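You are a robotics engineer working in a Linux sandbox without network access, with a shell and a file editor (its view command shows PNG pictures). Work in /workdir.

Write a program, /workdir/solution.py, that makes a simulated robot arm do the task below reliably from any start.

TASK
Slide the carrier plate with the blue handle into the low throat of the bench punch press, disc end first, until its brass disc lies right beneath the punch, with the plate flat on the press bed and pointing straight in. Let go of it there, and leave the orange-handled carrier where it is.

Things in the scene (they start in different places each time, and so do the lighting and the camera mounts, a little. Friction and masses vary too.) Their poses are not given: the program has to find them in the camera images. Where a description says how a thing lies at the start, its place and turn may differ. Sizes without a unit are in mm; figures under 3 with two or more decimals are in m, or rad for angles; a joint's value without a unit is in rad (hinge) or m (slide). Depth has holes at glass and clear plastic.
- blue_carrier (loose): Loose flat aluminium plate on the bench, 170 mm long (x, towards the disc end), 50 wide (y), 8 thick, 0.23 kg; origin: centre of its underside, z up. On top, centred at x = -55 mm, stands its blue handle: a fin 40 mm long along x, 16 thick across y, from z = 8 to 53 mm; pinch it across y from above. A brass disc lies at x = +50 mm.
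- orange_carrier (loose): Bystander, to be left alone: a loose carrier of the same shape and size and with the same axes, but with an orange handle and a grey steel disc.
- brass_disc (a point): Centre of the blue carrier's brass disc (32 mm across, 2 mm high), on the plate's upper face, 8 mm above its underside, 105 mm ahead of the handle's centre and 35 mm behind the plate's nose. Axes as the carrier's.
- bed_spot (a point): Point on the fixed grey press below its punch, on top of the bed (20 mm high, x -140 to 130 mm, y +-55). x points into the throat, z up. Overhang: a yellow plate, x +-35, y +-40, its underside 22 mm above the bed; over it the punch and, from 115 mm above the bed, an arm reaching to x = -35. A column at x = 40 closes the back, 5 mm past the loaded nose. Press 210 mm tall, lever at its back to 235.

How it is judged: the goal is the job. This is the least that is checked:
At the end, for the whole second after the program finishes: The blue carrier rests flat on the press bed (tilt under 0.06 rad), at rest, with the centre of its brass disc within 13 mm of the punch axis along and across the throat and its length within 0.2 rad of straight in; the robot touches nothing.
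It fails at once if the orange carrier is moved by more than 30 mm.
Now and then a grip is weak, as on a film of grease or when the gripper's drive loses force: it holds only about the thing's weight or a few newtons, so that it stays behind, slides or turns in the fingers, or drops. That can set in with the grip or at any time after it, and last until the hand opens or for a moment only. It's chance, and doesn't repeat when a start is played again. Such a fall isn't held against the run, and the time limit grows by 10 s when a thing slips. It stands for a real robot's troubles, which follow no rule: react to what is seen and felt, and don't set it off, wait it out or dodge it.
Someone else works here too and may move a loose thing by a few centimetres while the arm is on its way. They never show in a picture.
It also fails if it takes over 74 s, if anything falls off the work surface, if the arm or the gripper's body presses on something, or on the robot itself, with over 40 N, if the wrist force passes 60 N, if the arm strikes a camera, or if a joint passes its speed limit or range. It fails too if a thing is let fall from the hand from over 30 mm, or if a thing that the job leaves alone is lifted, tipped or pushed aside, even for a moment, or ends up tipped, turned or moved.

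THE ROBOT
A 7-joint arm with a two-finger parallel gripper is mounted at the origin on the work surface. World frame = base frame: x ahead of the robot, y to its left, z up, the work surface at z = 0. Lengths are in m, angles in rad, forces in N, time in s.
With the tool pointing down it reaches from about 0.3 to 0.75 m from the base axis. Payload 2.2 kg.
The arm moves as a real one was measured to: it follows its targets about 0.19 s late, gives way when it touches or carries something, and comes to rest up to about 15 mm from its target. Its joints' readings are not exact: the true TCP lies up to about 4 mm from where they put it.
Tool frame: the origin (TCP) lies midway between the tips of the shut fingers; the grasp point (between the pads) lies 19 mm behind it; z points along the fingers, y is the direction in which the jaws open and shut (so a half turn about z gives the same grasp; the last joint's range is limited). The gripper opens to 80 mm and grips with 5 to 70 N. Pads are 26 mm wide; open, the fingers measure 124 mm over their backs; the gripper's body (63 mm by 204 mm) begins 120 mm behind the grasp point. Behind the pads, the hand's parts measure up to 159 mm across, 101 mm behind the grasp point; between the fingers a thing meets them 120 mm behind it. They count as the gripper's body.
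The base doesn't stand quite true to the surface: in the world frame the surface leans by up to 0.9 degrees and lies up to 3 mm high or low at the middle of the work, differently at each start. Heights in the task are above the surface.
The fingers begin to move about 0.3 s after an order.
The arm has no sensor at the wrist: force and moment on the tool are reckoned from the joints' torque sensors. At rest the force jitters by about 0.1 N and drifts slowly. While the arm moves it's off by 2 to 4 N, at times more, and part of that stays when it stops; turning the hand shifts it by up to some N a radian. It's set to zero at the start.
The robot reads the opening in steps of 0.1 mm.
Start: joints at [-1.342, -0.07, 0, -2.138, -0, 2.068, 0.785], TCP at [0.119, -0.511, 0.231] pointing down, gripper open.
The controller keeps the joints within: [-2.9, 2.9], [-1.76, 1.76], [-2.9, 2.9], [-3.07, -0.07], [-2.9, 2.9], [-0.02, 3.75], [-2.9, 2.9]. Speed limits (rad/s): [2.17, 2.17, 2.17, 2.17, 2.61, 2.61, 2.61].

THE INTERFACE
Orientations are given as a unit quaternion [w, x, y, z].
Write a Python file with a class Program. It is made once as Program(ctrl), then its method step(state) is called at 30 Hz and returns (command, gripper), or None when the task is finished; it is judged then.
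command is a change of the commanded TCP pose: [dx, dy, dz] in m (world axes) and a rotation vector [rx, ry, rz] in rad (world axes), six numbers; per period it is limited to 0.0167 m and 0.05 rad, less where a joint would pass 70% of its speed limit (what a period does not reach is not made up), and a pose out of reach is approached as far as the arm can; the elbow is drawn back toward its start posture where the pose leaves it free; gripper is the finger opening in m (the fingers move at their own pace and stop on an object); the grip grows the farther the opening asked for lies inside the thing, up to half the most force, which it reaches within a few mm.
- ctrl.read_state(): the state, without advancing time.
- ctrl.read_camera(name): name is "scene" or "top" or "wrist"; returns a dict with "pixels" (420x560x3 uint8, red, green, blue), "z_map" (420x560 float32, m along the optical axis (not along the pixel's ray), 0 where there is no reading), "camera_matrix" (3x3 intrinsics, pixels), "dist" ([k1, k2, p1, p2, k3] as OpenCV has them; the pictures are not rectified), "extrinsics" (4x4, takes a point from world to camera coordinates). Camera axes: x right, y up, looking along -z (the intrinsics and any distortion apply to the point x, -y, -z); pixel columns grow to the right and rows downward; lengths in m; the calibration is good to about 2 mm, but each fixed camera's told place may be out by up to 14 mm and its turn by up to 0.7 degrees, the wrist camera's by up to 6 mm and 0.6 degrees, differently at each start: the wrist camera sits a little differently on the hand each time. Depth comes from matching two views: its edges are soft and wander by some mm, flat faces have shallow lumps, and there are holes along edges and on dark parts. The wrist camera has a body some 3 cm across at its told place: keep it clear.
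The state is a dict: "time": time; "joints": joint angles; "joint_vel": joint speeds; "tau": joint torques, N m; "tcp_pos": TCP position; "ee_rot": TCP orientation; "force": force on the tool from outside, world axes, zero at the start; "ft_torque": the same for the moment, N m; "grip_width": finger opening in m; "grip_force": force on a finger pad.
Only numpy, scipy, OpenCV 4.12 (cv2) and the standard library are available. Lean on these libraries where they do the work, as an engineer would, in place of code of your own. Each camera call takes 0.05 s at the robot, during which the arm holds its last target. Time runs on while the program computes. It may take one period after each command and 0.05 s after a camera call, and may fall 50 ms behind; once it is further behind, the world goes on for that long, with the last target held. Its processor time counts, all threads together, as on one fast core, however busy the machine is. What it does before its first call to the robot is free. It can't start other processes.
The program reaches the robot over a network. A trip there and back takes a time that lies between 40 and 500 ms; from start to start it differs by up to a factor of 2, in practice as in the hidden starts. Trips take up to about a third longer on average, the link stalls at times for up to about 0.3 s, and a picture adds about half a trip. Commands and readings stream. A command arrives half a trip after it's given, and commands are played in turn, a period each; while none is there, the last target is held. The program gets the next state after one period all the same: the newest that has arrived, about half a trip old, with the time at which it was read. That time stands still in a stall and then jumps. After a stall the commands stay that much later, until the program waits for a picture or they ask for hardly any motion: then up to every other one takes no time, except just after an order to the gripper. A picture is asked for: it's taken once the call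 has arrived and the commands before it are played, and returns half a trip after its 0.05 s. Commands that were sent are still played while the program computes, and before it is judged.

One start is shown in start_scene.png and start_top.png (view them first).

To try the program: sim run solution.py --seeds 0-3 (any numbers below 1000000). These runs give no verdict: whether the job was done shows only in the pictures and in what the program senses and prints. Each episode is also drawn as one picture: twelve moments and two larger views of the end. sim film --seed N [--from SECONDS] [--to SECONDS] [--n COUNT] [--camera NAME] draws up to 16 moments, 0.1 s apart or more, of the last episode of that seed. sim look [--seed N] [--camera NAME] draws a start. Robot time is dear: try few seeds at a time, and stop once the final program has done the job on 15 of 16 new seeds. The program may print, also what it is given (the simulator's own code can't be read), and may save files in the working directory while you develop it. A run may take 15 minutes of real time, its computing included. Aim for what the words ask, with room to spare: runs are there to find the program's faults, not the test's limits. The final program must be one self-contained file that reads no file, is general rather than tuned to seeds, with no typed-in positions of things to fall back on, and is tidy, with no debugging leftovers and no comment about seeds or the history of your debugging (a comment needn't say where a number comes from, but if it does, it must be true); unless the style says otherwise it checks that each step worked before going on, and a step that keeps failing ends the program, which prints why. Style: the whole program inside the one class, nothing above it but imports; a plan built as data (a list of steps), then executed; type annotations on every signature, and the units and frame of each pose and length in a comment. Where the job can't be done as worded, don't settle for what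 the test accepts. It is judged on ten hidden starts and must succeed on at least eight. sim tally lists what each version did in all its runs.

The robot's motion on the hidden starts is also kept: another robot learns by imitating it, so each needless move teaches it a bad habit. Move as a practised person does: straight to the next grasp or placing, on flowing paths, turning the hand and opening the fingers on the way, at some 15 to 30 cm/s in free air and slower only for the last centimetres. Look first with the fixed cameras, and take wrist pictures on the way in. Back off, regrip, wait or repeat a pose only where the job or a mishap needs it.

View /workdir/start_scene.png

View /workdir/start_top.png

```bash
cd /workdir; ls -la; sim --help; sim run --help; sim look --help; sim film --help; nproc; python3 -V
```

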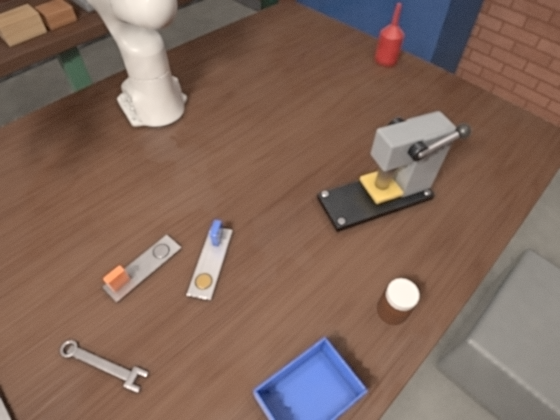

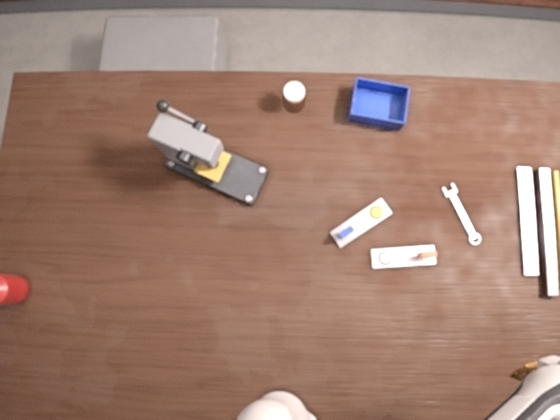

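```text
total 560
drwxr-xr-x  3 agent agent   4096 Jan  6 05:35 .
drwxr-xr-x 23 root  root    4096 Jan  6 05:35 ..
drwxr-xr-x  2 agent agent   4096 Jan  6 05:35 pics
-rw-r--r--  1 agent agent 292019 Jan  1  1970 start_scene.png
-rw-r--r--  1 agent agent 264155 Jan  1  1970 start_top.png
usage: sim [-h] {run,look,film,tally} ...

positional arguments:
  {run,look,film,tally}

options:
  -h, --help            show this help message and exit
usage: sim run [-h] [--seeds SEEDS] [--film] program

positional arguments:
  program

options:
  -h, --help     show this help message and exit
  --seeds SEEDS
  --film
usage: sim look [-h] [--seed SEED] [--camera CAMERA]

options:
  -h, --help       show this help message and exit
  --seed SEED
  --camera CAMERA
usage: sim film [-h] [--seed SEED] [--from START] [--to STOP] [--n N]
                [--camera CAMERA]

options:
  -h, --help       show this help message and exit
  --seed SEED
  --from START
  --to STOP
  --n N
  --camera CAMERA
4
Python 3.13.15
```

```bash
cd /workdir; mkdir -p data; cat > grab.py <<'E'
import numpy as np, pickle, os, time
class Program:
    def __init__(s, ctrl):
        s.c=ctrl
    def step(s, st):
        d={'st':st}
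        for n in ('top','scene','wrist'):
            d[n]=s.c.read_camera(n); print(n, s.c.read_state()['time'])
        k=len(os.listdir('/workdir/data'))
        pickle.dump(d,open(f'/workdir/data/s{k}.pkl','wb'))
        print(k, st)
        for n in ('top','scene','wrist'):
            print(n,{a:np.round(b,4).tolist() for a,b in d[n].items() if a not in('pixels','z_map')})
        return None
E
sim run grab.py --seeds 0-7; ls data pics
```

```text
seed 0: ran (2.24 s)
  peaks (forces smoothed over 0.04 s; joint_speed as a share of its limit): {'wrist_N': 0.07, 'joint_speed': 0.0}
  printed:
    top 0.2167
    scene 0.55
    wrist 0.825
    1 {'time': 0.0, 'joints': array([-1.34198697e+00, -7.12561565e-02,  2.52094571e-05, -2.13829144e+00,
           -1.04018792e-07,  2.06794547e+00,  7.85009808e-01]), 'joint_vel': array([-0.0007096 ,  0.00034833, -0.00053283,  0.00057315,  0.00038283,
            0.00064993,  0.00016092]), 'tau': array([ -0.08631439, -27.34888835,  -0.09633793,  22.64042638,
             0.56080569,   2.39381824,   0.03143432]), 'tcp_pos': array([ 0.11910093, -0.51135176,  0.23157013]), 'ee_rot': array([ 2.83693588e-04,  7.83209041e-01, -6.21758306e-01,  3.55850020e-04]), 'force': array([0., 0., 0.]), 'ft_torque': array([-0.00185138, -0.00119754, -0.00278477]), 'grip_force': 0.0, 'grip_width': 0.08046500000000001}
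    top {'camera_matrix': [[445.0208, 0.0, 278.5997], [0.0, 445.0208, 201.14], [0.0, 0.0, 1.0]], 'dist': [-0.1031, 0.0, 0.0, 0.0, 0.0], 'extrinsics': [[0.0171, -0.9998, -0.0056, -0.0126], [0.9805, 0.0157, 0.1958, -0.5502], [-0.1957, -0.0088, 0.9806, -1.1142], [0.0, 0.0, 0.0, 1.0]]}
    scene {'camera_matrix': [[371.4359, 0.0, 284.6659], [0.0, 371.4359, 205.5816], [0.0, 0.0, 1.0]], 'dist': [-0.0687, 0.0, 0.0, 0.0, 0.0], 'extrinsics': [[0.7502, 0.6612, 0.0096, -0.3991], [-0.5134, 0.5732, 0.6386, 0.2492], [0.4167, -0.484, 0.7695, -1.1125], [0.0, 0.0, 0.0, 1.0]]}
    wrist {'camera_matrix': [[308.0311, 0.0, 277.5257], [0.0, 308.0311, 207.4552], [0.0, 0.0, 1.0]], 'dist': [-0.0199, 0.0, 0.0, 0.0, 0.0], 'extrinsics': [[-0.9739, -0.2268, -0.0001, -0.008], [0.2213, -0.9501, -0.2197, -0.4836], [0.0497, -0.214, 0.9756, -0.5362], [0.0, 0.0, 0.0, 1.0]]}
seed 1: ran (2.1 s)
  peaks (forces smoothed over 0.04 s; joint_speed as a share of its limit): {'wrist_N': 0.06, 'joint_speed': 0.0}
  printed:
    top 0.2083
    scene 0.4417
    wrist 0.6917
    2 {'time': 0.0, 'joints': array([-1.34199886e+00, -7.12559892e-02,  1.09877205e-06, -2.13830197e+00,
            1.71117557e-06,  2.06796275e+00,  7.84997166e-01]), 'joint_vel': array([-0.00058245, -0.00068713,  0.00083225, -0.00035199,  0.00018352,
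            0.0003503 ,  0.00069749]), 'tau': array([  0.31864579, -27.47385843,   0.34360882,  22.64181336,
             0.6018039 ,   2.39397002,   0.02948212]), 'tcp_pos': array([ 0.11908334, -0.51135681,  0.23156667]), 'ee_rot': array([ 2.84450635e-04,  7.83201528e-01, -6.21767767e-01,  3.59449545e-04]), 'force': array([0., 0., 0.]), 'ft_torque': array([ 0.00274804, -0.0062874 ,  0.00186019]), 'grip_force': 0.0, 'grip_width': 0.08046500000000001}
    top {'camera_matrix': [[445.0208, 0.0, 278.5997], [0.0, 445.0208, 201.14], [0.0, 0.0, 1.0]], 'dist': [-0.1031, 0.0, 0.0, 0.0, 0.0], 'extrinsics': [[-0.1212, -0.9926, -0.0042, 0.065], [0.9742, -0.1198, 0.1912, -0.5394], [-0.1903, 0.0191, 0.9815, -1.0927], [0.0, 0.0, 0.0, 1.0]]}
    scene {'camera_matrix': [[371.4359, 0.0, 284.6659], [0.0, 371.4359, 205.5816], [0.0, 0.0, 1.0]], 'dist': [-0.0687, 0.0, 0.0, 0.0, 0.0], 'extrinsics': [[0.7789, 0.6269, -0.0182, -0.4351], [-0.4941, 0.6312, 0.5979, 0.2703], [0.3863, -0.4567, 0.8014, -1.0731], [0.0, 0.0, 0.0, 1.0]]}
    wrist {'camera_matrix': [[308.0311, 0.0, 277.5257], [0.0, 308.0311, 207.4552], [0.0, 0.0, 1.0]], 'dist': [-0.0199, 0.0, 0.0, 0.0, 0.0], 'extrinsics': [[-0.9739, -0.2268, -0.0001, -0.008], [0.2213, -0.9501, -0.2197, -0.4836], [0.0497, -0.214, 0.9756, -0.5362], [0.0, 0.0, 0.0, 1.0]]}
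seed 2: ran (2.11 s)
  peaks (forces smoothed over 0.04 s; joint_speed as a share of its limit): {'wrist_N': 0.07, 'joint_speed': 0.0}
  printed:
    top 0.25
    scene 0.4917
    wrist 0.725
    0 {'time': 0.0, 'joints': array([-1.34196557e+00, -7.12487079e-02,  2.75397922e-05, -2.13829095e+00,
           -5.24404441e-06,  2.06796771e+00,  7.85001553e-01]), 'joint_vel': array([ 3.97009197e-04,  7.01422581e-04,  2.57867418e-04, -2.85973147e-04,
            3.39514512e-04, -2.76584954e-05, -1.52256334e-04]), 'tau': array([-1.82389956e-01, -2.73093681e+01, -2.35231155e-01,  2.26487701e+01,
            5.69291900e-01,  2.39942123e+00, -8.90780729e-03]), 'tcp_pos': array([ 0.11911333, -0.51135543,  0.23156841]), 'ee_rot': array([ 2.90274391e-04,  7.83219743e-01, -6.21744819e-01,  3.60378317e-04]), 'force': array([0., 0., 0.]), 'ft_torque': array([ 0.00069209,  0.00361065, -0.0019665 ]), 'grip_force': 0.0, 'grip_width': 0.08046500000000001}
    top {'camera_matrix': [[445.0208, 0.0, 278.5997], [0.0, 445.0208, 201.14], [0.0, 0.0, 1.0]], 'dist': [-0.1031, 0.0, 0.0, 0.0, 0.0], 'extrinsics': [[0.1465, -0.9891, -0.0122, -0.056], [0.9681, 0.1408, 0.2071, -0.5439], [-0.2032, -0.0422, 0.9782, -1.0938], [0.0, 0.0, 0.0, 1.0]]}
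    scene {'camera_matrix': [[371.4359, 0.0, 284.6659], [0.0, 371.4359, 205.5816], [0.0, 0.0, 1.0]], 'dist': [-0.0687, 0.0, 0.0, 0.0, 0.0], 'extrinsics': [[0.7758, 0.6306, 0.0223, -0.4383], [-0.5008, 0.5938, 0.6298, 0.2283], [0.3838, -0.4998, 0.7765, -1.0541], [0.0, 0.0, 0.0, 1.0]]}
    wrist {'camera_matrix': [[308.0311, 0.0, 277.5257], [0.0, 308.0311, 207.4552], [0.0, 0.0, 1.0]], 'dist': [-0.0199, 0.0, 0.0, 0.0, 0.0], 'extrinsics': [[-0.9739, -0.2269, -0.0001, -0.008], [0.2213, -0.9501, -0.2197, -0.4836], [0.0497, -0.214, 0.9756, -0.5362], [0.0, 0.0, 0.0, 1.0]]}
seed 3: ran (2.36 s)
  peaks (forces smoothed over 0.04 s; joint_speed as a share of its limit): {'wrist_N': 0.06, 'joint_speed': 0.0}
  printed:
    top 0.2667
    scene 0.6
    wrist 0.9167
    3 {'time': 0.0, 'joints': array([-1.34193181e+00, -7.12564340e-02,  4.87123057e-05, -2.13829662e+00,
            1.02340067e-05,  2.06795920e+00,  7.85003426e-01]), 'joint_vel': array([ 7.39596095e-05,  9.81615600e-04, -5.36891563e-05, -2.35663615e-04,
           -5.95606089e-05, -5.39275629e-04,  3.32644048e-04]), 'tau': array([ -0.44007149, -27.5230279 ,  -0.52964461,  22.55334483,
             0.55835289,   2.40206564,   0.04120545]), 'tcp_pos': array([ 0.11914378, -0.51134396,  0.23156908]), 'ee_rot': array([ 2.83519708e-04,  7.83233930e-01, -6.21726950e-01,  3.61621031e-04]), 'force': array([0., 0., 0.]), 'ft_torque': array([-0.00182894, -0.00254256, -0.00388802]), 'grip_force': 0.0, 'grip_width': 0.08046500000000001}
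    top {'camera_matrix': [[445.0208, 0.0, 278.5997], [0.0, 445.0208, 201.14], [0.0, 0.0, 1.0]], 'dist': [-0.1031, 0.0, 0.0, 0.0, 0.0], 'extrinsics': [[0.0151, -0.9999, -0.0034, -0.0217], [0.9851, 0.0143, 0.1713, -0.5275], [-0.1712, -0.0059, 0.9852, -1.1355], [0.0, 0.0, 0.0, 1.0]]}
    scene {'camera_matrix': [[371.4359, 0.0, 284.6659], [0.0, 371.4359, 205.5816], [0.0, 0.0, 1.0]], 'dist': [-0.0687, 0.0, 0.0, 0.0, 0.0], 'extrinsics': [[0.7532, 0.6576, 0.0113, -0.4131], [-0.5266, 0.5927, 0.6095, 0.2628], [0.3941, -0.465, 0.7927, -1.067], [0.0, 0.0, 0.0, 1.0]]}
    wrist {'camera_matrix': [[308.0311, 0.0, 277.5257], [0.0, 308.0311, 207.4552], [0.0, 0.0, 1.0]], 'dist': [-0.0199, 0.0, 0.0, 0.0, 0.0], 'extrinsics': [[-0.9739, -0.2269, -0.0001, -0.008], [0.2214, -0.9501, -0.2197, -0.4836], [0.0497, -0.214, 0.9756, -0.5362], [0.0, 0.0, 0.0, 1.0]]}
seed 4: ran (2.7 s)
  peaks (forces smoothed over 0.04 s; joint_speed as a share of its limit): {'wrist_N': 0.04, 'joint_speed': 0.0}
  printed:
    top 0.2917
    scene 0.8083
    wrist 1.275
    7 {'time': 0.0, 'joints': array([-1.34199760e+00, -7.12584700e-02,  3.50752986e-06, -2.13829386e+00,
            3.07358519e-06,  2.06795834e+00,  7.84989909e-01]), 'joint_vel': array([-2.22305111e-04,  2.55172436e-05, -7.78921447e-04,  6.28648907e-04,
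            4.40226942e-04, -1.54977988e-04, -3.02343644e-04]), 'tau': array([ 2.42172923e-01, -2.76087387e+01,  2.03555916e-01,  2.25864489e+01,
            5.57595832e-01,  2.42605712e+00, -1.94977719e-02]), 'tcp_pos': array([ 0.11908603, -0.51135855,  0.23157136]), 'ee_rot': array([ 2.85974135e-04,  7.83204720e-01, -6.21763744e-01,  3.62192547e-04]), 'force': array([0., 0., 0.]), 'ft_torque': array([ 0.00722167, -0.0051869 ,  0.00775525]), 'grip_force': 0.0, 'grip_width': 0.08046500000000001}
    top {'camera_matrix': [[445.0208, 0.0, 278.5997], [0.0, 445.0208, 201.14], [0.0, 0.0, 1.0]], 'dist': [-0.1031, 0.0, 0.0, 0.0, 0.0], 'extrinsics': [[-0.0354, -0.9994, -0.0042, 0.0097], [0.9816, -0.0355, 0.1877, -0.5586], [-0.1877, 0.0025, 0.9822, -1.1133], [0.0, 0.0, 0.0, 1.0]]}
    scene {'camera_matrix': [[371.4359, 0.0, 284.6659], [0.0, 371.4359, 205.5816], [0.0, 0.0, 1.0]], 'dist': [-0.0687, 0.0, 0.0, 0.0, 0.0], 'extrinsics': [[0.7013, 0.7129, -0.0014, -0.3605], [-0.5346, 0.5271, 0.6606, 0.2332], [0.4717, -0.4625, 0.7507, -1.127], [0.0, 0.0, 0.0, 1.0]]}
    wrist {'camera_matrix': [[308.0311, 0.0, 277.5257], [0.0, 308.0311, 207.4552], [0.0, 0.0, 1.0]], 'dist': [-0.0199, 0.0, 0.0, 0.0, 0.0], 'extrinsics': [[-0.9739, -0.2268, -0.0001, -0.008], [0.2213, -0.9501, -0.2197, -0.4836], [0.0497, -0.214, 0.9756, -0.5362], [0.0, 0.0, 0.0, 1.0]]}
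seed 5: ran (2.4 s)
  peaks (forces smoothed over 0.04 s; joint_speed as a share of its limit): {'wrist_N': 0.05, 'joint_speed': 0.0}
  printed:
    top 0.4
    scene 0.7167
    wrist 1.0167
    5 {'time': 0.0, 'joints': array([-1.34197553e+00, -7.12528022e-02,  1.93047799e-05, -2.13829937e+00,
            4.24489024e-06,  2.06795074e+00,  7.84988030e-01]), 'joint_vel': array([-3.77070049e-04, -1.08295311e-04,  2.38583274e-04,  7.55560556e-05,
            1.43691904e-04, -7.03070142e-04, -5.14275401e-04]), 'tau': array([ -0.09126998, -27.26652318,  -0.12873835,  22.6176005 ,
             0.54685277,   2.39682286,   0.04681703]), 'tcp_pos': array([ 0.11910433, -0.51134887,  0.23156514]), 'ee_rot': array([ 2.80164549e-04,  7.83216895e-01, -6.21748415e-01,  3.54811426e-04]), 'force': array([0., 0., 0.]), 'ft_torque': array([-0.00061031,  0.00163362,  0.00261871]), 'grip_force': 0.0, 'grip_width': 0.08046500000000001}
    top {'camera_matrix': [[445.0208, 0.0, 278.5997], [0.0, 445.0208, 201.14], [0.0, 0.0, 1.0]], 'dist': [-0.1031, 0.0, 0.0, 0.0, 0.0], 'extrinsics': [[-0.0122, -0.9999, -0.0073, -0.0065], [0.982, -0.0134, 0.1886, -0.5404], [-0.1887, -0.0048, 0.982, -1.1208], [0.0, 0.0, 0.0, 1.0]]}
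    scene {'camera_matrix': [[371.4359, 0.0, 284.6659], [0.0, 371.4359, 205.5816], [0.0, 0.0, 1.0]], 'dist': [-0.0687, 0.0, 0.0, 0.0, 0.0], 'extrinsics': [[0.742, 0.6704, 0.0017, -0.4098], [-0.5194, 0.5732, 0.6338, 0.2605], [0.4239, -0.4711, 0.7735, -1.1031], [0.0, 0.0, 0.0, 1.0]]}
    wrist {'camera_matrix': [[308.0311, 0.0, 277.5257], [0.0, 308.0311, 207.4552], [0.0, 0.0, 1.0]], 'dist': [-0.0199, 0.0, 0.0, 0.0, 0.0], 'extrinsics': [[-0.9739, -0.2269, -0.0001, -0.008], [0.2213, -0.9501, -0.2197, -0.4836], [0.0497, -0.214, 0.9756, -0.5362], [0.0, 0.0, 0.0, 1.0]]}
seed 6: ran (2.08 s)
  peaks (forces smoothed over 0.04 s; joint_speed as a share of its limit): {'wrist_N': 0.08, 'joint_speed': 0.0}
  printed:
    top 0.175
    scene 0.4583
    wrist 0.7167
    6 {'time': 0.0, 'joints': array([-1.34200570e+00, -7.12611067e-02,  1.48795397e-06, -2.13829800e+00,
           -7.30018520e-06,  2.06796669e+00,  7.84998881e-01]), 'joint_vel': array([-2.20780065e-05, -1.64799518e-04, -1.74036362e-05,  4.16443800e-04,
            3.10938677e-04, -6.23063753e-04, -4.83743232e-05]), 'tau': array([ 2.86271612e-01, -2.73980055e+01,  2.51344437e-01,  2.26242567e+01,
            5.36265850e-01,  2.40802700e+00,  3.27100090e-03]), 'tcp_pos': array([ 0.11907878, -0.51136139,  0.23157155]), 'ee_rot': array([ 2.91613995e-04,  7.83200323e-01, -6.21769281e-01,  3.62077826e-04]), 'force': array([0., 0., 0.]), 'ft_torque': array([0.00317713, 0.00115619, 0.00147357]), 'grip_force': 0.0, 'grip_width': 0.08046500000000001}
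    top {'camera_matrix': [[445.0208, 0.0, 278.5997], [0.0, 445.0208, 201.14], [0.0, 0.0, 1.0]], 'dist': [-0.1031, 0.0, 0.0, 0.0, 0.0], 'extrinsics': [[-0.016, -0.9998, 0.008, -0.0042], [0.9779, -0.014, 0.2087, -0.559], [-0.2085, 0.0112, 0.978, -1.0882], [0.0, 0.0, 0.0, 1.0]]}
    scene {'camera_matrix': [[371.4359, 0.0, 284.6659], [0.0, 371.4359, 205.5816], [0.0, 0.0, 1.0]], 'dist': [-0.0687, 0.0, 0.0, 0.0, 0.0], 'extrinsics': [[0.712, 0.7021, 0.008, -0.3821], [-0.5513, 0.5519, 0.6257, 0.2665], [0.4349, -0.4499, 0.78, -1.1113], [0.0, 0.0, 0.0, 1.0]]}
    wrist {'camera_matrix': [[308.0311, 0.0, 277.5257], [0.0, 308.0311, 207.4552], [0.0, 0.0, 1.0]], 'dist': [-0.0199, 0.0, 0.0, 0.0, 0.0], 'extrinsics': [[-0.9739, -0.2268, -0.0001, -0.008], [0.2213, -0.9501, -0.2197, -0.4836], [0.0497, -0.214, 0.9756, -0.5362], [0.0, 0.0, 0.0, 1.0]]}
seed 7: ran (2.35 s)
  peaks (forces smoothed over 0.04 s; joint_speed as a share of its limit): {'wrist_N': 0.05, 'joint_speed': 0.0}
  printed:
    top 0.3
    scene 0.6083
    wrist 0.9583
    4 {'time': 0.0, 'joints': array([-1.34196672e+00, -7.12474141e-02,  3.50496648e-05, -2.13830311e+00,
            3.10350343e-06,  2.06795269e+00,  7.84998577e-01]), 'joint_vel': array([ 4.07725750e-06,  4.63467361e-04,  1.05978248e-04, -5.66030795e-04,
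            1.33367807e-04,  2.44009534e-04, -4.07620415e-04]), 'tau': array([ -0.23888312, -27.31524016,  -0.40026002,  22.69498211,
             0.54541887,   2.35805072,   0.03531441]), 'tcp_pos': array([ 0.11911615, -0.51134456,  0.23156075]), 'ee_rot': array([ 2.78759937e-04,  7.83221406e-01, -6.21742735e-01,  3.51346498e-04]), 'force': array([0., 0., 0.]), 'ft_torque': array([-0.00387824,  0.0025972 ,  0.00703597]), 'grip_force': 0.0, 'grip_width': 0.08046500000000001}
    top {'camera_matrix': [[445.0208, 0.0, 278.5997], [0.0, 445.0208, 201.14], [0.0, 0.0, 1.0]], 'dist': [-0.1031, 0.0, 0.0, 0.0, 0.0], 'extrinsics': [[0.1122, -0.9937, -0.0037, -0.0471], [0.9672, 0.1083, 0.2298, -0.5458], [-0.228, -0.0293, 0.9732, -1.087], [0.0, 0.0, 0.0, 1.0]]}
    scene {'camera_matrix': [[371.4359, 0.0, 284.6659], [0.0, 371.4359, 205.5816], [0.0, 0.0, 1.0]], 'dist': [-0.0687, 0.0, 0.0, 0.0, 0.0], 'extrinsics': [[0.7979, 0.6027, -0.0077, -0.4352], [-0.4655, 0.6243, 0.6273, 0.2332], [0.3829, -0.497, 0.7787, -1.0532], [0.0, 0.0, 0.0, 1.0]]}
    wrist {'camera_matrix': [[308.0311, 0.0, 277.5257], [0.0, 308.0311, 207.4552], [0.0, 0.0, 1.0]], 'dist': [-0.0199, 0.0, 0.0, 0.0, 0.0], 'extrinsics': [[-0.9739, -0.2269, -0.0001, -0.008], [0.2214, -0.9501, -0.2197, -0.4836], [0.0497, -0.214, 0.9756, -0.5362], [0.0, 0.0, 0.0, 1.0]]}
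8 run
data:
s0.pkl
s1.pkl
s2.pkl
s3.pkl
s4.pkl
s5.pkl
s6.pkl
s7.pkl

pics:
```

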